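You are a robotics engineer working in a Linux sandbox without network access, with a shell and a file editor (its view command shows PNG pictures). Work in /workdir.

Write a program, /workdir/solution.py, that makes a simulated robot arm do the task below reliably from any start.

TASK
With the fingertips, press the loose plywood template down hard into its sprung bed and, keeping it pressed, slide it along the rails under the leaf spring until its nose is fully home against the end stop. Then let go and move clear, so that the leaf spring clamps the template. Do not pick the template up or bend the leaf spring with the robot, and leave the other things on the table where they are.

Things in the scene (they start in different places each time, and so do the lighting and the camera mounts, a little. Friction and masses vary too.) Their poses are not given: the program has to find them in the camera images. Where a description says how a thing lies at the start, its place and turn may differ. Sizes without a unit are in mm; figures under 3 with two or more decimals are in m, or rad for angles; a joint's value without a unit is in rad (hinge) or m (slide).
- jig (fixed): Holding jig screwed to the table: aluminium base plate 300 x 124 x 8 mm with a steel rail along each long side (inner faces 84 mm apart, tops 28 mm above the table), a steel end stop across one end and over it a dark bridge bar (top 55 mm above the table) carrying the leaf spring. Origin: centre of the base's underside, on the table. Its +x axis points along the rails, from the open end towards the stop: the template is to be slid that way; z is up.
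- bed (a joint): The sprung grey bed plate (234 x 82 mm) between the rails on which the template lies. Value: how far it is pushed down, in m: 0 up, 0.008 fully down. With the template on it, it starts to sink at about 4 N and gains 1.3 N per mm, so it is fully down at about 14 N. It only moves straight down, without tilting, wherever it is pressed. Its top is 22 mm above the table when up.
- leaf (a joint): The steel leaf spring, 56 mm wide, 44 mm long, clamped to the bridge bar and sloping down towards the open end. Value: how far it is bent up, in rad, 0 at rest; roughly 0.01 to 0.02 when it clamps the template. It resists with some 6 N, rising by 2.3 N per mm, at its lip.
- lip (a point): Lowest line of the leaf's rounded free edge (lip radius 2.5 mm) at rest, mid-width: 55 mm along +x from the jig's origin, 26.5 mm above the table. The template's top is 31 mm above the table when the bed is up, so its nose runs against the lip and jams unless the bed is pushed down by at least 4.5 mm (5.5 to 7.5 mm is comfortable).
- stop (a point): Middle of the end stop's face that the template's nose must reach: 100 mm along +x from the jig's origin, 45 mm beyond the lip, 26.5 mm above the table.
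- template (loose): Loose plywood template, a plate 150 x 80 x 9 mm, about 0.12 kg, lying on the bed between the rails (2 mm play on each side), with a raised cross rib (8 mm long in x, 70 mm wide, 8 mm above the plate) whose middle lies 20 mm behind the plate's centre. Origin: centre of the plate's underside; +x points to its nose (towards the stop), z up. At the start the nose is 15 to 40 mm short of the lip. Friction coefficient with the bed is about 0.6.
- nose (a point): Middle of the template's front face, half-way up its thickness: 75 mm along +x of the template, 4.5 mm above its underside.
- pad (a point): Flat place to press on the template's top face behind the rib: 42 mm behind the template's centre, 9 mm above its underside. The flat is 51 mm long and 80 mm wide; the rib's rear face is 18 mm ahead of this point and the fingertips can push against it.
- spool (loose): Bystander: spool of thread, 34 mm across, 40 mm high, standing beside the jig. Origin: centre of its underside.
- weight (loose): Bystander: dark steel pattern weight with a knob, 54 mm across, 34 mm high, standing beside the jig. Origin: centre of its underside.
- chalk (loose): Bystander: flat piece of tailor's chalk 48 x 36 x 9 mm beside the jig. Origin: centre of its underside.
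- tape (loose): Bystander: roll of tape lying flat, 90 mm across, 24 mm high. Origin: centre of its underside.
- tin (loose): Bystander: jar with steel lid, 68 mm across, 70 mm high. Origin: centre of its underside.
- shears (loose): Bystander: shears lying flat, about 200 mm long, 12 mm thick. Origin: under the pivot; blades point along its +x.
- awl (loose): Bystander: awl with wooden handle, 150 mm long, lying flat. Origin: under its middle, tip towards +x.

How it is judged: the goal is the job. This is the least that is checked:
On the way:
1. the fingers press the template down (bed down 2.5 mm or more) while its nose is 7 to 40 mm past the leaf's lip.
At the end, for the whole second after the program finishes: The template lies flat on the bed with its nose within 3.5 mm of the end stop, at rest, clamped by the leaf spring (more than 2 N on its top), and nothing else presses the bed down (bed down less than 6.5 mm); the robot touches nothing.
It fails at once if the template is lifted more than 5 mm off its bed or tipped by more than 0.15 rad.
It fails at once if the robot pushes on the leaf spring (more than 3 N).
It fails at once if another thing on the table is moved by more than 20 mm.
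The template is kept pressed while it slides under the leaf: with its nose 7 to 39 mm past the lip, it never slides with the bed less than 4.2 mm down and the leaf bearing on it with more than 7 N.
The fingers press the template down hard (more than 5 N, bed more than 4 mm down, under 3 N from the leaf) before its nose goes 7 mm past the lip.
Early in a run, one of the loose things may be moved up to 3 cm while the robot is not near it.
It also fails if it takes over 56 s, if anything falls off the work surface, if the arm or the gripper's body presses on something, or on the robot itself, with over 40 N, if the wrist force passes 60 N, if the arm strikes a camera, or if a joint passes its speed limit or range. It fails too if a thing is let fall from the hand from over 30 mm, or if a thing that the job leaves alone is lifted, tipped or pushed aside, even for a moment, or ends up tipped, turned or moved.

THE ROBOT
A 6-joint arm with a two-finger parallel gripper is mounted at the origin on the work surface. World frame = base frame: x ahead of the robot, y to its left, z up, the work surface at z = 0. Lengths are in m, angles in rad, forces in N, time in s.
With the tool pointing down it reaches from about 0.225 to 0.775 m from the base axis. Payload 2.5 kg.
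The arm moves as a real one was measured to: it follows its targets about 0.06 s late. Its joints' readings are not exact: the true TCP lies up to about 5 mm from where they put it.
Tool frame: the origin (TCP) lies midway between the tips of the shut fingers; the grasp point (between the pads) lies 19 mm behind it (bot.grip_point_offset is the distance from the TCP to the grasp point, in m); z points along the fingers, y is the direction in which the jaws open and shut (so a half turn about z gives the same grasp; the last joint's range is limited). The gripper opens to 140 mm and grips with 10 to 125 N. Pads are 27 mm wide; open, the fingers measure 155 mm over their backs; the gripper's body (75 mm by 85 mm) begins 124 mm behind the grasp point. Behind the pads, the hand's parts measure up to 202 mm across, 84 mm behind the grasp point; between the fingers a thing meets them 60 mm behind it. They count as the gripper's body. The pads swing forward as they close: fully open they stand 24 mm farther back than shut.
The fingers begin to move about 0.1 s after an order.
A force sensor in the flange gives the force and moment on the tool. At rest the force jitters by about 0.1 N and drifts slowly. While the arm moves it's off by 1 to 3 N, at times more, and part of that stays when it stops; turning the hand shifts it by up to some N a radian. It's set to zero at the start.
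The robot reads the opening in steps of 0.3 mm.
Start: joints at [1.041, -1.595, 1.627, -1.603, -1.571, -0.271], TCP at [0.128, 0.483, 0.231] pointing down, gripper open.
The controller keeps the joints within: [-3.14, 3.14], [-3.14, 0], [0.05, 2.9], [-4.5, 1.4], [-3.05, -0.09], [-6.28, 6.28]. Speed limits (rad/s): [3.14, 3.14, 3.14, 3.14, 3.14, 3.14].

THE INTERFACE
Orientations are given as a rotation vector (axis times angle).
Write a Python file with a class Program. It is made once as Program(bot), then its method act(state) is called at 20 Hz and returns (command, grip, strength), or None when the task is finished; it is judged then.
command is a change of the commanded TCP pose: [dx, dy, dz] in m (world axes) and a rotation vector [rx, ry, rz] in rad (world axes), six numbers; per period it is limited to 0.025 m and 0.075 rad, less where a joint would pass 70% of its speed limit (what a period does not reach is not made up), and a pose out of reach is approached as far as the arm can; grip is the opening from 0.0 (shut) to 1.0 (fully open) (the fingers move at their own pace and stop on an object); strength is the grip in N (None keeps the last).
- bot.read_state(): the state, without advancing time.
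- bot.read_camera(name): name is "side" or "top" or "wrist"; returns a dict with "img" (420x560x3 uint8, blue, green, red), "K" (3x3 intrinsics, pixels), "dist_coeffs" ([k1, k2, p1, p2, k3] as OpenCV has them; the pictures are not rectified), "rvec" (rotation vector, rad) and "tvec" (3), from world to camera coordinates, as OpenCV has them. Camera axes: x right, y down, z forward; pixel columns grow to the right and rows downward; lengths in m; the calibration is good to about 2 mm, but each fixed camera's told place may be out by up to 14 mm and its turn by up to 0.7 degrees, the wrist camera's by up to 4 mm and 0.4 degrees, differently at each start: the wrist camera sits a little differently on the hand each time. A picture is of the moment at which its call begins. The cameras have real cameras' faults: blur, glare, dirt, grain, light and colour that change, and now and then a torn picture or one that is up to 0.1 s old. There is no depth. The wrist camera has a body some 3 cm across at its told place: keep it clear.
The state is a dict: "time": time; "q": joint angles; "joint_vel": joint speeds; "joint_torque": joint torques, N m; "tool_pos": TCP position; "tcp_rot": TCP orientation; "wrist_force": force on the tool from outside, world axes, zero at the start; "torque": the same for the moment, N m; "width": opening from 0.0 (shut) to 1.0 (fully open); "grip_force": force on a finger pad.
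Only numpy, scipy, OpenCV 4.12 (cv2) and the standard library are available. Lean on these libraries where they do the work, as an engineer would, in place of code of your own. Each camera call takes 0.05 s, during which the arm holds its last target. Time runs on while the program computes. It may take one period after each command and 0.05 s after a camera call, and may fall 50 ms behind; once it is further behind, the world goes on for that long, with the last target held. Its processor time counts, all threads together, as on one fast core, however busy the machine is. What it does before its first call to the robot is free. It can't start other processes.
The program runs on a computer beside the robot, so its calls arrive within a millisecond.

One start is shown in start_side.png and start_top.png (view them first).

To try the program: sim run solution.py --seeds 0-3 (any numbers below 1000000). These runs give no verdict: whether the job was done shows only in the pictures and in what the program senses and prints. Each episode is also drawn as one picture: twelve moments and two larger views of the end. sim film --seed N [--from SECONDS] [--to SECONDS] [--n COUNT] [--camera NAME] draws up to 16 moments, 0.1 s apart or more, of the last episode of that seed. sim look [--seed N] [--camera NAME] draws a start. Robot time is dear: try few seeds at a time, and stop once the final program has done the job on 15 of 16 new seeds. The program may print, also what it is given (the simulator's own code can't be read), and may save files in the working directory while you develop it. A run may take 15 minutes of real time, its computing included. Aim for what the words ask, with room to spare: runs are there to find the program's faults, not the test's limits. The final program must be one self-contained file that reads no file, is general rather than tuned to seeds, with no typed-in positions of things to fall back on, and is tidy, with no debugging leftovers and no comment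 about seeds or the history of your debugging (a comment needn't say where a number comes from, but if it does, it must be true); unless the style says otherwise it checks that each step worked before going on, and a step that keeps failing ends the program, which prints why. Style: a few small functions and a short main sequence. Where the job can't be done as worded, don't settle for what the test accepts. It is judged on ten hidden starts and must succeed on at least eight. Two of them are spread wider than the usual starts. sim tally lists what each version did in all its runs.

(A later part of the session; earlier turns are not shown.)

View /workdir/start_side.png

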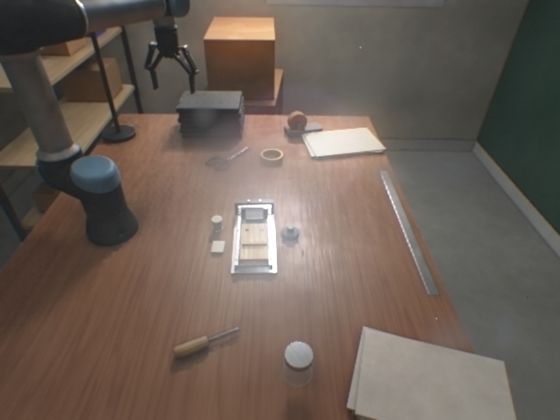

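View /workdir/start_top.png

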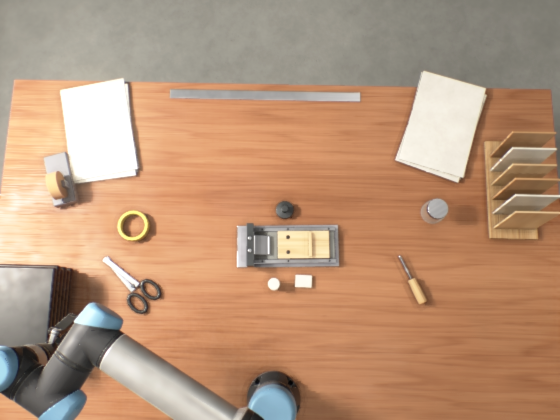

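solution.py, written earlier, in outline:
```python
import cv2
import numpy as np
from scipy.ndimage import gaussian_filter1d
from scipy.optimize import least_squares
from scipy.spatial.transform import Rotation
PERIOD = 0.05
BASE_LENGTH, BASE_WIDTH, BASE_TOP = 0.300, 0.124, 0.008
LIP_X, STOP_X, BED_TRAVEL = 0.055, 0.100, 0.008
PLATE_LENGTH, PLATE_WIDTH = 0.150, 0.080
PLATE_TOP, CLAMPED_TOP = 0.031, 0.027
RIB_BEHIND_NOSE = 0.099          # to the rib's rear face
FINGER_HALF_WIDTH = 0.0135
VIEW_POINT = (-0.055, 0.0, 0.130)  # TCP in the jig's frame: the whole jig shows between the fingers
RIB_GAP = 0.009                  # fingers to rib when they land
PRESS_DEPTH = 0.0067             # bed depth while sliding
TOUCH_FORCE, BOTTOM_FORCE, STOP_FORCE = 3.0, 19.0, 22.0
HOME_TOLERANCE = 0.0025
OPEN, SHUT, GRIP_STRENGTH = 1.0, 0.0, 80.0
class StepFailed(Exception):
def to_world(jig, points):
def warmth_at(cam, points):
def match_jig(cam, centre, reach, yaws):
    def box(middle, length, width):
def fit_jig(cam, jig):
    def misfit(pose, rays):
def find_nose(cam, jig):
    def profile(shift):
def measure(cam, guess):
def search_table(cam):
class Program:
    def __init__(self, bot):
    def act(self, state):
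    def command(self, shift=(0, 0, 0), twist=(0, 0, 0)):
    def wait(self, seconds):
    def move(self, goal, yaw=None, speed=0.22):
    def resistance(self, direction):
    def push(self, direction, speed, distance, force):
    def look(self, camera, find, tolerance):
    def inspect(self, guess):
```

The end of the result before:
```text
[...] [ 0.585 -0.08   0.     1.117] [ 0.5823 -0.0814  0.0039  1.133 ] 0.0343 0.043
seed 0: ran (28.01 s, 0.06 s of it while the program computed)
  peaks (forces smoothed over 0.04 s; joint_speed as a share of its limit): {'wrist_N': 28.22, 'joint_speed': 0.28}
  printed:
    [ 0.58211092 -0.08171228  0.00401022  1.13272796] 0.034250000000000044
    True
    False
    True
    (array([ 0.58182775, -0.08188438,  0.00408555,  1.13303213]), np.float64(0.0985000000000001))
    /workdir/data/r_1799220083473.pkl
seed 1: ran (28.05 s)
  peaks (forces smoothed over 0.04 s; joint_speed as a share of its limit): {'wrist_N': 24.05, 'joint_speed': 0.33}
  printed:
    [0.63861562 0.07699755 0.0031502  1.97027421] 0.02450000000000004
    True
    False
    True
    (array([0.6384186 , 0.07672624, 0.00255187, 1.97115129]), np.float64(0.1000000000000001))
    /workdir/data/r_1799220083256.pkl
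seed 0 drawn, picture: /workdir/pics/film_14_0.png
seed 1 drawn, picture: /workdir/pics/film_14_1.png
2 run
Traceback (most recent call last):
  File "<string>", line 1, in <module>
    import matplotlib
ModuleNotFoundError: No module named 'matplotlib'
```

```bash
cd /workdir; cat > c.py <<'E'
import pickle,sys,numpy as np
from solution import *
np.set_printoptions(precision=2,suppress=True,linewidth=150)
d=pickle.load(open(sys.argv[1],'rb'));L=d['log']
j=search_table(d['cams'][0][1]);m=measure([c for n,c in d['cams'] if n=='wrist'][0],j);R=Rotation.from_euler('z',-m[3])
P=R.apply(L[:,1:4]-m[:3])*1e3;T=R.apply(L[:,7:10]-m[:3])*1e3;F=R.apply(L[:,4:7])
for i in range(0,len(L),int(sys.argv[2])):
    if P[i,2]<45: print('%.2f'%L[i,0],P[i],(T-P)[i],F[i],L[i,10].round(3))
E
python3 c.py data/r_1799220083473.pkl 2; python3 c.py data/r_1799220083256.pkl 3
```

View /workdir/pics/film_14_0.png

```text
7.96 [-87.24   0.16  43.01] [-0.01 -0.16  0.  ] [ 0.07 -0.68 -0.69] 0.0
8.06 [-87.23   0.05  42.94] [-0.02 -0.05  0.08] [ 0.44 -1.15 -0.32] 0.0
8.16 [-87.24  -0.    43.01] [-0.01  0.    0.01] [ 0.39 -1.05 -0.04] 0.0
8.26 [-87.24  -0.    42.98] [-0.01  0.   -0.47] [ 0.11 -0.46 -0.01] 0.0
8.36 [-87.25  -0.01  42.57] [-0.    0.01 -0.56] [-0.83 -0.16  0.1 ] 0.0
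8.46 [-87.24   0.01  42.05] [-0.01 -0.01 -0.53] [-0.17  0.2   0.2 ] 0.0
8.56 [-87.25  -0.01  41.56] [-0.    0.01 -0.55] [0.11 0.03 0.22] 0.0
8.66 [-87.25   0.01  41.05] [-0.   -0.01 -0.53] [-0.7   0.15 -0.49] 0.0
8.76 [-87.25  -0.    40.56] [-0.    0.   -0.54] [ 0.29 -0.22 -0.23] 0.0
8.86 [-87.25   0.01  40.05] [-0.   -0.01 -0.53] [-0.16  0.17 -0.45] 0.0
8.96 [-87.25  -0.    39.55] [-0.    0.   -0.54] [-0.59  0.09 -0.04] 0.0
9.06 [-87.25   0.    39.05] [ 0.   -0.   -0.53] [-0.96  0.78 -0.24] 0.0
9.16 [-87.24  -0.01  38.56] [-0.01  0.01 -0.54] [-0.4   0.25 -0.12] 0.0
9.26 [-87.25   0.01  38.05] [-0.   -0.01 -0.53] [-0.82  0.51  0.38] 0.0
9.36 [-87.24   0.01  37.55] [-0.01 -0.01 -0.53] [0.13 0.12 0.01] 0.0
9.46 [-87.25   0.01  37.05] [-0.   -0.01 -0.53] [-0.57  0.23  0.  ] 0.0
9.56 [-87.24  -0.01  36.56] [-0.01  0.01 -0.55] [-0.26 -0.12 -0.33] 0.0
9.66 [-87.24   0.    36.06] [-0.01 -0.   -0.54] [-1.23 -0.21 -0.12] 0.0
9.76 [-87.24  -0.    35.55] [-0.01  0.   -0.54] [-1.18 -0.27 -0.21] 0.0
9.86 [-87.25  -0.    35.06] [ 0.    0.   -0.54] [-1.01  0.24 -0.03] 0.0
9.96 [-87.24   0.01  34.55] [-0.01 -0.01 -0.53] [-1.34 -0.24  0.48] 0.0
10.06 [-87.25  -0.    34.05] [-0.    0.   -0.53] [-0.25  0.01  0.36] 0.0
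10.16 [-87.25  -0.    33.55] [-0.    0.   -0.53] [0.02 0.05 0.32] 0.0
10.26 [-87.24   0.01  33.05] [-0.01 -0.01 -0.53] [-0.66  0.25 -0.04] 0.0
10.36 [-87.25   0.02  32.54] [-0.   -0.02 -0.52] [-0.99 -0.4   0.38] 0.0
10.46 [-87.24   0.    32.05] [-0.01 -0.   -0.53] [-0.15 -0.03 -0.04] 0.0
10.56 [-87.25  -0.    31.55] [-0.    0.   -0.54] [-0.08  0.42  0.18] 0.0
10.66 [-87.25   0.01  31.05] [-0.   -0.01 -0.53] [-0.39 -0.8   0.22] 0.0
10.76 [-87.25   0.    30.55] [-0.   -0.   -0.54] [-0.67  0.28  0.52] 0.0
10.86 [-87.24   0.    30.05] [-0.01 -0.   -0.54] [-0.18  0.28  0.61] 0.0
10.96 [-87.24   0.01  29.55] [-0.01 -0.01 -0.53] [ 0.14  0.07 -0.32] 0.0
11.06 [-87.25  -0.    29.05] [-0.    0.   -0.54] [-0.22 -0.22 -0.23] 0.0
11.16 [-87.25   0.    28.56] [-0.   -0.   -0.54] [-0.43  0.87 -0.7 ] 0.0
11.26 [-87.26  -0.06  28.21] [ 0.01  0.06 -0.69] [-0.91  2.11  3.38] -0.0
11.36 [-87.25  -0.1   27.81] [ 0.    0.1  -0.79] [-0.61  2.73  3.58] -0.0
11.46 [-87.25  -0.11  27.35] [ 0.    0.11 -0.83] [-0.36  2.    4.19] -0.0
11.56 [-87.25  -0.11  26.88] [ 0.    0.11 -0.86] [-0.3   2.84  5.2 ] -0.0
11.66 [-87.26  -0.12  26.41] [ 0.01  0.12 -0.89] [-0.23  2.89  6.15] -0.0
11.76 [-87.25  -0.13  25.94] [-0.    0.13 -0.93] [-0.24  2.9   6.67] -0.0
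11.86 [-87.26  -0.14  25.47] [ 0.01  0.14 -0.96] [0.1  2.82 6.9 ] -0.0
11.96 [-87.26  -0.2   25.03] [ 0.01  0.2  -1.02] [0.45 2.   7.22] -0.0
12.06 [-87.26  -0.21  24.57] [ 0.01  0.21 -1.05] [0.37 2.7  7.65] -0.0
12.16 [-87.26  -0.21  24.1 ] [ 0.01  0.21 -1.08] [0.4  3.19 8.45] -0.0
12.26 [-87.26  -0.23  23.64] [ 0.01  0.23 -1.12] [0.53 3.83 9.21] -0.0
12.36 [-87.27  -0.23  23.16] [ 0.02  0.23 -1.15] [0.47 4.22 9.84] -0.0
12.46 [-87.26  -0.24  22.7 ] [ 0.01  0.24 -1.18] [ 0.23  5.02 10.55] -0.0
12.56 [-87.26  -0.24  22.23] [ 0.01  0.24 -1.21] [ 0.61  4.71 11.29] -0.0
12.66 [-87.25  -0.25  21.76] [ 0.    0.25 -1.24] [ 0.72  4.4  12.3 ] -0.0
12.76 [-87.27  -0.32  21.31] [ 0.02  0.32 -1.3 ] [ 0.59  4.44 12.84] -0.0
12.86 [-87.26  -0.37  20.87] [ 0.01  0.37 -1.36] [ 0.49  4.37 12.92] -0.0
12.96 [-87.27  -0.39  20.41] [ 0.02  0.39 -1.39] [ 0.19  4.11 14.07] -0.0
13.06 [-87.27  -0.45  20.04] [ 0.02  0.45 -1.28] [ 0.27  6.57 19.8 ] 0.0
13.16 [-87.28  -0.61  20.04] [ 0.03  0.61 -1.28] [ 0.14  5.89 19.87] 0.0
13.26 [-87.28  -0.62  20.04] [ 0.03  0.62 -1.27] [ 0.26  5.67 19.58] 0.0
13.36 [-87.27  -0.62  20.04] [ 0.02  0.62 -1.23] [ 0.35  6.13 19.52] 0.0
13.46 [-87.28  -0.61  20.07] [ 0.03  0.61 -0.89] [ 0.28  5.48 17.79] 0.0
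13.56 [-87.27  -0.53  20.2 ] [ 0.02  0.53 -0.43] [ 0.    3.76 13.95] 0.0
13.66 [-87.27  -0.52  20.68] [ 0.02  0.52 -0.32] [-0.39  3.06 13.04] 0.0
13.76 [-87.28  -0.51  21.22] [ 0.03  0.51 -0.51] [ 0.05  2.8  12.08] 0.0
13.86 [-87.27  -0.52  21.58] [ 0.02  0.52 -0.81] [-0.17  3.04 11.95] 0.0
13.96 [-87.27  -0.55  21.66] [ 0.02  0.55 -0.89] [ 0.09  3.13 12.32] 0.0
14.06 [-87.28  -0.55  21.66] [ 0.03  0.55 -0.89] [ 0.29  2.9  12.01] 0.0
14.16 [-87.27  -0.55  21.66] [ 1.02  0.55 -0.89] [ 0.22  2.64 12.  ] 0.0
14.26 [-86.79  -0.62  21.69] [ 2.54  0.62 -0.92] [-4.25  1.73 11.48] 0.0
14.36 [-85.04  -0.92  21.84] [ 2.79  0.92 -1.07] [-4.44  0.49 11.26] 0.0
14.46 [-83.07  -0.97  21.86] [ 2.82  0.97 -1.1 ] [-5.02 -0.11 11.18] 0.0
14.56 [-81.06  -0.99  21.88] [ 2.81  0.99 -1.11] [-5.21  0.27 11.31] 0.0
14.66 [-79.06  -1.    21.88] [ 2.81  1.   -1.11] [-4.71  0.34 10.66] 0.0
14.76 [-77.07  -1.01  21.88] [ 2.82  1.01 -1.11] [-4.57  0.12 10.9 ] 0.0
14.86 [-75.06  -1.01  21.89] [ 2.81  1.01 -1.12] [-5.07  0.26 11.18] 0.0
14.96 [-73.07  -1.02  21.9 ] [ 2.82  1.02 -1.13] [-4.34  0.41 11.57] 0.0
15.06 [-71.06  -1.01  21.88] [ 2.81  1.01 -1.11] [-4.56  0.58 11.83] 0.0
15.16 [-69.05  -1.01  21.89] [ 2.8   1.01 -1.12] [-5.16  1.03 11.29] 0.0
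15.26 [-67.06  -1.02  21.89] [ 2.81  1.02 -1.13] [-5.    0.27 11.46] 0.0
15.36 [-65.05  -1.02  21.89] [ 2.8   1.02 -1.13] [-5.03 -0.31 10.87] 0.0
15.46 [-63.05  -1.02  21.89] [ 2.8   1.02 -1.12] [-4.22  0.34 11.68] 0.0
15.56 [-61.04  -1.01  21.88] [ 2.79  1.01 -1.11] [-5.69 -0.3  11.26] 0.0
15.66 [-59.03  -1.02  21.89] [ 2.78  1.02 -1.13] [-3.89 -1.44 10.47] 0.0
15.76 [-57.03  -1.01  21.88] [ 2.78  1.01 -1.11] [-3.42 -0.93 11.24] 0.0
15.86 [-55.03  -1.01  21.89] [ 2.78  1.01 -1.12] [-4.38  0.72 11.25] 0.0
15.96 [-53.03  -1.02  21.89] [ 2.78  1.02 -1.12] [-3.74  0.48 11.25] 0.0
16.06 [-51.03  -1.02  21.89] [ 2.78  1.02 -1.12] [-4.3  -0.26 11.39] 0.0
16.16 [-49.03  -1.02  21.88] [ 2.78  1.02 -1.12] [-4.34  0.43 11.12] 0.0
16.26 [-47.02  -1.02  21.89] [ 2.77  1.02 -1.12] [-4.65  0.24 11.85] 0.0
16.36 [-45.02  -1.02  21.89] [ 2.77  1.02 -1.13] [-5.13  0.4  11.78] 0.0
16.46 [-43.01  -1.03  21.89] [ 2.76  1.03 -1.12] [-4.75 -0.16 11.66] 0.0
16.56 [-41.01  -1.02  21.88] [ 2.76  1.02 -1.12] [-4.46 -0.06 11.13] 0.0
16.66 [-39.01  -1.02  21.89] [ 2.76  1.02 -1.12] [-4.25  0.68 11.39] 0.0
16.76 [-37.    -1.02  21.88] [ 2.75  1.02 -1.12] [-3.98  0.85 10.94] 0.0
16.86 [-35.    -1.02  21.89] [ 2.75  1.02 -1.12] [-4.35 -0.29 11.6 ] 0.0
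16.96 [-32.99  -1.02  21.89] [ 2.74  1.02 -1.12] [-5.61 -0.1  10.99] 0.0
17.06 [-30.99  -1.03  21.89] [ 2.74  1.03 -1.12] [-4.35 -0.29 12.32] 0.0
17.16 [-29.09  -1.03  21.9 ] [ 1.34  1.03 -1.13] [-4.06  0.58 12.  ] 0.0
17.26 [-28.36  -1.02  21.88] [ 1.11  1.02 -1.12] [-4.69  0.19 11.41] 0.0
17.36 [-27.88  -1.02  21.89] [ 1.13  1.02 -1.12] [-5.23  0.19 11.16] 0.0
17.46 [-27.38  -1.01  21.89] [ 1.13  1.01 -1.12] [-5.45  0.11 11.01] 0.0
17.56 [-26.88  -1.02  21.88] [ 1.13  1.02 -1.12] [-5.87  0.31 10.22] 0.0
17.66 [-26.39  -1.02  21.89] [ 1.14  1.02 -1.13] [-5.56  0.72 10.35] 0.0
17.76 [-25.89  -1.02  21.89] [ 1.14  1.02 -1.13] [-5.12  1.06 10.77] 0.0
17.86 [-25.38  -1.02  21.9 ] [ 1.13  1.02 -1.13] [-4.27  0.86 10.48] 0.0
17.96 [-24.89  -1.03  21.89] [ 1.14  1.03 -1.12] [-4.55  0.45 11.14] 0.0
18.06 [-24.38  -1.01  21.88] [ 1.13  1.01 -1.12] [-4.37 -0.06 11.35] 0.0
18.16 [-23.89  -1.03  21.9 ] [ 1.14  1.03 -1.13] [-4.28 -0.   11.36] 0.0
18.26 [-23.39  -1.01  21.89] [ 1.14  1.01 -1.12] [-4.86  0.21 11.36] 0.0
18.36 [-22.88  -1.02  21.89] [ 1.13  1.02 -1.13] [-5.05 -0.13 11.55] 0.0
18.46 [-22.39  -1.02  21.89] [ 1.14  1.02 -1.12] [-5.12 -0.24 11.66] 0.0
18.56 [-22.13  -1.03  21.89] [ 1.38  1.03 -1.13] [-7.81  0.18 12.22] 0.0
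18.66 [-22.03  -1.04  21.88] [ 1.78  1.04 -1.12] [-10.08   0.08  11.75] 0.0
18.76 [-21.94  -1.05  21.88] [ 2.19  1.05 -1.12] [-12.91   0.96  12.52] 0.0
18.86 [-21.79  -1.06  21.88] [ 2.54  1.06 -1.11] [-15.12   0.95  12.83] 0.0
18.96 [-21.39  -1.08  21.88] [ 2.64  1.08 -1.11] [-15.04   0.01  12.5 ] -0.0
19.06 [-20.86  -1.1   21.88] [ 2.61  1.1  -1.11] [-15.89  -0.15  12.49] -0.0
19.16 [-20.36  -1.12  21.89] [ 2.61  1.12 -1.13] [-14.8    0.25  12.4 ] -0.0
19.26 [-19.84  -1.14  21.89] [ 2.59  1.14 -1.13] [-13.77   0.57  11.89] -0.0
19.36 [-19.34  -1.14  21.89] [ 2.59  1.14 -1.12] [-14.96   0.86  10.78] -0.0
19.46 [-18.84  -1.16  21.9 ] [ 2.59  1.16 -1.13] [-14.48   0.45  11.79] -0.0
19.56 [-18.32  -1.16  21.89] [ 2.57  1.16 -1.12] [-13.2   -0.39  12.  ] -0.0
19.66 [-17.82  -1.16  21.9 ] [ 2.57  1.16 -1.14] [-13.38   0.57  12.32] -0.0
19.76 [-17.31  -1.15  21.89] [ 2.56  1.15 -1.12] [-13.45   0.01  11.97] -0.0
19.86 [-16.81  -1.16  21.9 ] [ 2.56  1.16 -1.13] [-14.02  -0.01  12.29] -0.0
19.96 [-16.31  -1.17  21.9 ] [ 2.56  1.17 -1.13] [-13.64   0.09  12.57] -0.0
20.06 [-15.81  -1.18  21.9 ] [ 2.56  1.18 -1.14] [-13.72  -0.26  12.21] -0.0
20.16 [-15.3   -1.17  21.9 ] [ 2.55  1.17 -1.13] [-12.92  -0.14  12.26] -0.0
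20.26 [-14.81  -1.18  21.9 ] [ 2.56  1.18 -1.13] [-14.15  -0.06  11.89] -0.0
20.36 [-14.3   -1.18  21.9 ] [ 2.55  1.18 -1.13] [-14.28   0.18  11.76] -0.0
20.46 [-13.81  -1.19  21.91] [ 2.56  1.19 -1.14] [-14.25  -0.46  11.74] -0.0
20.56 [-13.31  -1.18  21.9 ] [ 2.56  1.18 -1.14] [-13.27  -0.85  11.69] -0.0
20.66 [-12.81  -1.18  21.91] [ 2.56  1.18 -1.14] [-13.56  -0.81  11.22] -0.0
20.76 [-12.32  -1.19  21.9 ] [ 2.57  1.19 -1.14] [-13.88  -0.6   11.82] -0.0
20.86 [-11.81  -1.19  21.9 ] [ 2.56  1.19 -1.13] [-13.96  -0.56  12.31] -0.0
20.96 [-11.33  -1.2   21.91] [ 2.58  1.2  -1.14] [-13.64  -0.22  12.  ] -0.0
21.06 [-10.82  -1.19  21.91] [ 2.57  1.19 -1.14] [-13.94   0.13  11.9 ] -0.0
21.16 [-10.3   -1.19  21.9 ] [ 2.55  1.19 -1.13] [-14.44  -0.08  12.08] -0.0
21.26 [-9.82 -1.19 21.91] [ 2.57  1.19 -1.14] [-14.03  -0.1   12.63] -0.0
21.36 [-9.32 -1.19 21.9 ] [ 2.57  1.19 -1.13] [-14.71   0.44  13.04] -0.0
21.46 [-8.87 -1.2  21.91] [ 2.62  1.2  -1.14] [-14.66   0.76  12.13] -0.0
21.56 [-8.75 -1.21 21.91] [ 3.    1.21 -1.14] [-17.59   0.94  12.77] -0.0
21.66 [-8.64 -1.21 21.91] [ 3.39  1.21 -1.15] [-20.22   1.42  12.97] -0.0
21.76 [-8.53 -1.22 21.92] [ 3.53  1.22 -1.15] [-22.77   1.86  13.87] -0.0
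21.86 [-8.49 -1.23 21.92] [ 3.49  1.23 -1.15] [-23.94   1.7   13.95] -0.0
21.96 [-8.5  -1.23 21.93] [ 3.5   1.23 -1.17] [-23.22   1.7   13.92] -0.0
22.06 [-8.49 -1.23 21.92] [ 3.47  1.23 -1.15] [-23.37   1.9   14.08] -0.0
22.16 [-8.53 -1.24 21.93] [ 3.33  1.24 -1.16] [-23.26   1.98  13.91] -0.0
22.26 [-8.62 -1.25 21.92] [ 3.12  1.25 -1.16] [-22.36   1.54  13.53] -0.0
22.36 [-8.68 -1.24 21.92] [ 2.88  1.24 -1.16] [-20.47   1.54  13.51] -0.0
22.46 [-8.73 -1.23 21.92] [ 2.75  1.23 -1.16] [-18.75   1.05  12.88] -0.0
22.56 [-8.76 -1.23 21.91] [ 2.76  1.23 -1.15] [-18.43   0.6   12.79] -0.0
22.66 [-8.76 -1.23 21.92] [ 2.76  1.23 -1.15] [-18.28   0.81  12.78] -0.0
22.76 [-8.75 -1.23 21.92] [ 2.75  1.23 -1.15] [-18.29   1.22  12.89] -0.0
22.86 [-8.77 -1.23 21.91] [ 2.77  1.23 -1.1 ] [-18.06   0.59  12.68] -0.0
22.96 [-8.76 -1.22 21.95] [ 2.76  1.22 -0.72] [-18.1    0.52  10.96] -0.0
23.06 [-8.75 -1.13 22.08] [ 2.75  1.13 -0.07] [-18.45  -2.04   6.22] -0.0
23.16 [-8.75 -1.11 22.71] [2.75 1.11 0.41] [-18.13  -2.07   5.36] -0.0
23.26 [-8.75 -1.07 23.71] [2.75 1.07 0.76] [-18.04  -2.12   3.98] -0.0
23.36 [-8.71 -0.81 24.64] [2.71 0.81 1.35] [-17.43  -4.2   -3.29] -0.0
23.46 [-8.71 -0.59 25.85] [2.71 0.59 1.7 ] [-17.01  -4.33  -5.5 ] -0.0
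23.56 [-8.68 -0.37 27.15] [2.68 0.37 1.91] [-16.53  -5.    -7.55] -0.0
23.66 [-8.63 -0.24 28.55] [2.63 0.24 1.86] [-17.5   -3.7   -8.37] -0.0
23.76 [-8.56 -0.17 29.86] [2.56 0.17 1.67] [-16.28  -3.64  -8.35] 0.0
23.86 [-8.49 -0.11 30.94] [2.49 0.11 1.37] [-15.97  -3.59  -9.21] 0.0
23.96 [-8.44 -0.08 31.72] [2.44 0.08 1.  ] [-14.9   -3.47  -9.56] 0.0
24.06 [-8.41 -0.06 32.13] [2.41 0.06 0.63] [-15.38  -3.26 -10.14] 0.0
24.16 [-8.42 -0.06 32.2 ] [2.42 0.06 0.56] [-15.32  -3.74  -9.73] 0.0
24.26 [-8.41 -0.06 32.2 ] [2.41 0.06 0.57] [-15.27  -3.92 -10.26] 0.0
24.36 [-8.41 -0.06 32.2 ] [2.41 0.06 1.79] [-15.19  -3.72 -10.17] 0.0
24.46 [-8.38  0.14 33.47] [ 2.38 -0.14  9.6 ] [-15.25  -2.83 -11.69] 0.0
24.56 [-7.6   0.65 41.55] [ 1.6  -0.65 16.22] [-7.08  0.57 -6.62] -0.0
7.65 [-96.98   0.09  42.75] [-0.06 -0.09  0.17] [ 1.66 -3.11  0.08] 0.0
7.80 [-97.03   0.    42.9 ] [-0.01  0.    0.01] [ 1.84 -3.17  0.9 ] 0.0
7.95 [-97.04  -0.01  42.71] [ 0.    0.01 -0.54] [-0.55 -0.18  0.23] 0.0
8.10 [-97.04   0.01  41.96] [ 0.   -0.   -0.54] [-0.29  0.19  0.61] 0.0
8.25 [-97.04   0.01  41.2 ] [ 0.   -0.   -0.53] [0.22 0.26 0.09] 0.0
8.40 [-97.03   0.01  40.44] [-0.01  0.   -0.53] [-0.21  0.15  0.39] 0.0
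8.55 [-97.03   0.01  39.69] [-0.   -0.   -0.52] [0.3  0.52 0.39] 0.0
8.70 [-97.03   0.    38.95] [-0.    0.   -0.54] [ 0.13  0.89 -0.01] 0.0
8.85 [-97.04   0.    38.2 ] [-0.    0.   -0.53] [0.24 0.57 0.19] 0.0
9.00 [-97.03   0.01  37.45] [-0.   -0.   -0.54] [ 0.2   0.78 -0.06] 0.0
9.15 [-97.04   0.01  36.7 ] [ 0.   -0.   -0.54] [-0.44  0.41  0.3 ] 0.0
9.30 [-97.04   0.01  35.95] [-0.   -0.   -0.53] [0.41 0.23 0.06] 0.0
9.45 [-97.02   0.01  35.19] [-0.01 -0.   -0.52] [-0.02  0.68 -0.05] 0.0
9.60 [-97.03   0.01  34.44] [-0.   -0.   -0.52] [0.32 0.12 0.22] 0.0
9.75 [-97.03   0.01  33.69] [-0.01 -0.01 -0.52] [0.31 0.3  0.83] 0.0
9.90 [-97.03   0.    32.95] [-0.01  0.   -0.53] [ 0.29  1.15 -0.11] 0.0
10.05 [-97.04   0.01  32.19] [-0.   -0.01 -0.52] [0.13 0.5  0.17] 0.0
10.20 [-97.03   0.01  31.44] [-0.01  0.   -0.53] [-0.53  0.04  0.25] 0.0
10.35 [-97.04   0.01  30.7 ] [ 0.   -0.   -0.53] [-0.62  0.67  0.02] 0.0
10.50 [-97.03   0.01  29.94] [-0.01 -0.   -0.52] [-0.1  -0.17  0.22] 0.0
10.65 [-97.09  -0.1   29.47] [ 0.06  0.1  -0.8 ] [0.9  0.96 4.14] 0.0
10.80 [-97.11  -0.15  28.87] [ 0.07  0.15 -0.96] [0.8  1.38 4.79] 0.0
10.95 [-97.13  -0.18  28.19] [ 0.09  0.18 -1.03] [1.18 1.03 5.64] 0.0
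11.10 [-97.13  -0.21  27.52] [ 0.1   0.21 -1.11] [1.37 1.36 6.27] 0.0
11.25 [-97.15  -0.24  26.85] [ 0.11  0.25 -1.19] [1.1  1.85 6.99] 0.0
11.40 [-97.17  -0.27  26.18] [ 0.13  0.28 -1.26] [1.07 1.82 7.94] 0.0
11.55 [-97.19  -0.3   25.51] [ 0.15  0.31 -1.35] [1.16 1.9  9.09] 0.0
11.70 [-97.2   -0.34  24.85] [ 0.16  0.35 -1.43] [1.2  2.88 9.26] 0.0
11.85 [-97.22  -0.37  24.18] [ 0.18  0.38 -1.51] [ 1.17  3.28 10.61] 0.0
12.00 [-97.24  -0.42  23.51] [ 0.2   0.42 -1.6 ] [ 0.74  2.96 10.75] 0.0
12.15 [-97.26  -0.44  22.83] [ 0.22  0.45 -1.67] [ 1.56  3.23 11.94] 0.0
12.30 [-97.27  -0.48  22.16] [ 0.23  0.49 -1.75] [ 2.22  3.23 13.73] 0.0
12.45 [-97.29  -0.52  21.5 ] [ 0.25  0.53 -1.84] [ 2.03  3.79 14.76] 0.0
12.60 [-97.39  -0.72  21.14] [ 0.35  0.73 -1.98] [ 3.31  4.53 20.84] 0.0
12.75 [-97.5   -0.87  21.13] [ 0.47  0.88 -1.96] [ 3.42  4.37 20.8 ] 0.0
12.90 [-97.5   -0.88  21.13] [ 0.46  0.89 -1.92] [ 3.58  3.99 20.91] 0.0
13.05 [-97.48  -0.86  21.2 ] [ 0.44  0.87 -1.35] [ 2.58  3.11 17.63] 0.0
13.20 [-97.45  -0.8   21.65] [ 0.41  0.8  -0.9 ] [ 1.71  2.34 14.78] 0.0
13.35 [-97.45  -0.8   22.39] [ 0.41  0.8  -1.23] [ 1.63  0.8  13.59] 0.0
13.50 [-97.47  -0.82  22.6 ] [ 0.43  0.82 -1.44] [ 1.3   0.76 13.41] 0.0
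13.65 [-97.46  -0.82  22.58] [ 0.42  0.83 -1.41] [ 1.32  0.36 13.37] 0.0
13.80 [-97.06  -0.85  22.7 ] [ 3.03  0.85 -1.53] [-3.98  0.2  12.55] 0.0
13.95 [-94.41  -0.78  22.78] [ 3.37  0.79 -1.61] [-3.24  0.94 11.61] 0.0
14.10 [-91.42  -0.81  22.79] [ 3.38  0.81 -1.63] [-3.3   0.62 12.21] 0.0
14.25 [-88.4   -0.81  22.79] [ 3.37  0.82 -1.63] [-4.09  0.28 13.03] 0.0
14.40 [-85.41  -0.81  22.77] [ 3.37  0.82 -1.61] [-3.53  1.07 12.15] 0.0
14.55 [-82.4   -0.82  22.79] [ 3.36  0.83 -1.62] [-3.25  0.51 11.53] 0.0
14.70 [-79.41  -0.83  22.78] [ 3.37  0.83 -1.61] [-3.94 -0.32 12.  ] 0.0
14.85 [-76.4   -0.84  22.77] [ 3.36  0.84 -1.61] [-3.24  0.24 12.52] 0.0
15.00 [-73.39  -0.83  22.77] [ 3.35  0.84 -1.61] [-4.9   0.46 12.27] 0.0
15.15 [-70.39  -0.83  22.77] [ 3.36  0.84 -1.6 ] [-4.78  1.45 12.08] 0.0
15.30 [-67.39  -0.84  22.76] [ 3.35  0.85 -1.6 ] [-3.19  0.82 11.  ] 0.0
15.45 [-64.39  -0.83  22.75] [ 3.35  0.84 -1.58] [-4.47  0.5  12.17] 0.0
15.60 [-61.39  -0.84  22.75] [ 3.35  0.85 -1.59] [-4.3   1.23 11.43] 0.0
15.75 [-58.38  -0.83  22.73] [ 3.34  0.84 -1.56] [-2.76  0.87 11.33] 0.0
15.90 [-55.37  -0.85  22.74] [ 3.33  0.86 -1.57] [-3.46  1.02 10.9 ] 0.0
16.05 [-52.37  -0.85  22.74] [ 3.33  0.86 -1.58] [-3.77  1.35 12.12] 0.0
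16.20 [-49.36  -0.85  22.73] [ 3.33  0.86 -1.57] [-3.55  1.44 12.25] 0.0
16.35 [-46.36  -0.86  22.73] [ 3.32  0.87 -1.56] [-4.24  1.03 11.89] 0.0
16.50 [-43.35  -0.87  22.72] [ 3.31  0.88 -1.56] [-3.92  0.79 11.73] 0.0
16.65 [-40.35  -0.86  22.72] [ 3.31  0.87 -1.55] [-3.38  0.58 12.41] 0.0
16.80 [-37.35  -0.86  22.72] [ 3.31  0.87 -1.55] [-4.1   0.94 12.14] 0.0
16.95 [-34.34  -0.87  22.72] [ 3.3   0.88 -1.55] [-3.8   1.16 12.36] 0.0
17.10 [-31.35  -0.88  22.71] [ 3.31  0.89 -1.55] [-3.4   0.48 11.88] 0.0
17.25 [-28.96  -0.88  22.71] [ 1.67  0.9  -1.55] [-3.11  0.25 11.92] 0.0
17.40 [-28.23  -0.88  22.71] [ 1.69  0.89 -1.54] [-3.9   0.3  11.86] 0.0
17.55 [-27.49  -0.88  22.71] [ 1.7   0.89 -1.54] [-3.62  0.28 11.77] 0.0
17.70 [-26.74  -0.87  22.7 ] [ 1.7   0.88 -1.54] [-3.21  0.05 11.48] 0.0
17.85 [-25.99  -0.88  22.72] [ 1.7   0.89 -1.55] [-3.13 -0.38 12.41] 0.0
18.00 [-25.24  -0.88  22.71] [ 1.71  0.89 -1.54] [-3.14  0.45 12.43] 0.0
18.15 [-24.48  -0.87  22.7 ] [ 1.69  0.89 -1.53] [-3.84  0.37 12.14] 0.0
18.30 [-23.73  -0.87  22.7 ] [ 1.69  0.89 -1.53] [-4.23  0.27 12.3 ] 0.0
18.45 [-22.99  -0.88  22.7 ] [ 1.7   0.89 -1.54] [-3.66  1.33 12.48] 0.0
18.60 [-22.24  -0.88  22.71] [ 1.7   0.89 -1.54] [-3.82  1.01 12.04] 0.0
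18.75 [-21.48  -0.88  22.69] [ 1.69  0.89 -1.53] [-4.66  0.45 12.25] 0.0
18.90 [-20.73  -0.89  22.7 ] [ 1.69  0.9  -1.54] [-4.86  0.54 12.42] 0.0
19.05 [-19.98  -0.88  22.69] [ 1.69  0.89 -1.52] [-4.64  0.37 11.76] 0.0
19.20 [-19.51  -0.89  22.74] [ 1.97  0.9  -1.57] [-7.56  0.41 11.43] 0.0
19.35 [-19.34  -0.89  22.8 ] [ 2.55  0.9  -1.63] [-10.94  -0.61  10.2 ] 0.0
19.50 [-18.95  -0.9   22.87] [ 2.91  0.91 -1.71] [-12.54  -0.17  10.78] -0.0
19.65 [-18.23  -0.86  22.87] [ 2.95  0.88 -1.7 ] [-12.17   0.07  10.52] -0.0
19.80 [-17.5   -0.85  22.87] [ 2.96  0.86 -1.71] [-12.86   0.41  10.52] -0.0
19.95 [-16.77  -0.82  22.87] [ 2.98  0.84 -1.71] [-12.33   0.57  10.5 ] -0.0
20.10 [-16.03  -0.82  22.87] [ 2.99  0.83 -1.7 ] [-12.     0.81   9.74] -0.0
20.25 [-15.29  -0.81  22.87] [ 3.    0.83 -1.71] [-12.18   0.64  10.28] -0.0
20.40 [-14.53  -0.81  22.86] [ 3.    0.82 -1.7 ] [-12.08   0.79   9.89] -0.0
20.55 [-13.8   -0.8   22.86] [ 3.01  0.82 -1.7 ] [-12.58   0.33  10.46] -0.0
20.70 [-13.05  -0.8   22.86] [ 3.02  0.81 -1.7 ] [-12.82   0.48  11.5 ] -0.0
20.85 [-12.3   -0.81  22.87] [ 3.01  0.82 -1.7 ] [-12.83   1.15  10.82] -0.0
21.00 [-11.54  -0.8   22.86] [ 3.    0.82 -1.69] [-12.34   0.51  10.98] -0.0
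21.15 [-10.8   -0.81  22.87] [ 3.01  0.82 -1.71] [-12.86   0.58  10.08] -0.0
21.30 [-10.05  -0.81  22.88] [ 3.01  0.83 -1.72] [-12.22   0.23  10.78] -0.0
21.45 [-9.39 -0.81 22.87] [ 3.11  0.82 -1.71] [-13.92   0.2   10.28] -0.0
21.60 [-9.22 -0.83 22.96] [ 3.68  0.85 -1.79] [-17.66  -0.33   9.39] -0.0
21.75 [-9.05 -0.82 23.01] [ 4.27  0.83 -1.84] [-21.22  -0.97   8.59] -0.0
21.90 [-8.96 -0.81 23.03] [ 4.18  0.82 -1.86] [-22.84  -1.78   7.97] -0.0
22.05 [-8.97 -0.81 23.03] [ 4.18  0.82 -1.86] [-23.14  -1.47   7.81] -0.0
22.20 [-9.   -0.8  23.04] [ 4.01  0.81 -1.87] [-22.79  -1.2    8.38] -0.0
22.35 [-9.13 -0.79 23.02] [ 3.69  0.8  -1.86] [-21.24  -0.9    9.2 ] -0.0
22.50 [-9.21 -0.79 23.  ] [ 3.44  0.81 -1.83] [-18.6   -0.24  10.06] -0.0
22.65 [-9.24 -0.8  23.  ] [ 3.45  0.81 -1.84] [-17.84   0.05  10.15] -0.0
22.80 [-9.23 -0.8  22.99] [ 3.44  0.81 -1.83] [-17.64  -0.09  10.3 ] -0.0
22.95 [-9.24 -0.8  23.01] [ 3.45  0.81 -1.64] [-17.77  -0.5   10.25] -0.0
23.10 [-9.21 -0.74 23.31] [ 3.42  0.75 -0.9 ] [-17.63  -0.78   8.23] -0.0
23.25 [-9.2  -0.73 24.47] [ 3.41  0.74 -0.3 ] [-18.8   -1.78   6.22] -0.0
23.40 [-9.16 -0.45 25.75] [3.37 0.47 0.63] [-20.56  -3.79  -3.33] -0.0
23.55 [-9.11 -0.18 27.6 ] [3.32 0.19 1.12] [-19.72  -4.33  -7.33] -0.0
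23.70 [-9.02 -0.01 29.66] [3.23 0.02 1.16] [-19.63  -3.9   -8.42] -0.0
23.85 [-8.91  0.08 31.53] [ 3.12 -0.07  0.83] [-20.26  -3.27  -8.1 ] -0.0
24.00 [-8.82  0.12 32.8 ] [ 3.03 -0.1   0.31] [-18.08  -3.44  -8.8 ] -0.0
24.15 [-8.79  0.1  33.29] [ 3.   -0.09 -0.12] [-18.9   -2.73  -9.21] -0.0
24.30 [-8.79  0.11 33.29] [ 3.   -0.1  -0.12] [-18.94  -2.87  -8.64] -0.0
24.45 [-8.77  0.18 33.43] [ 2.98 -0.16  4.51] [-19.13  -2.82  -9.15] -0.0
24.60 [-7.75  0.66 42.37] [ 1.96 -0.65 15.8 ] [-10.12   0.71 -10.03] -0.0
```

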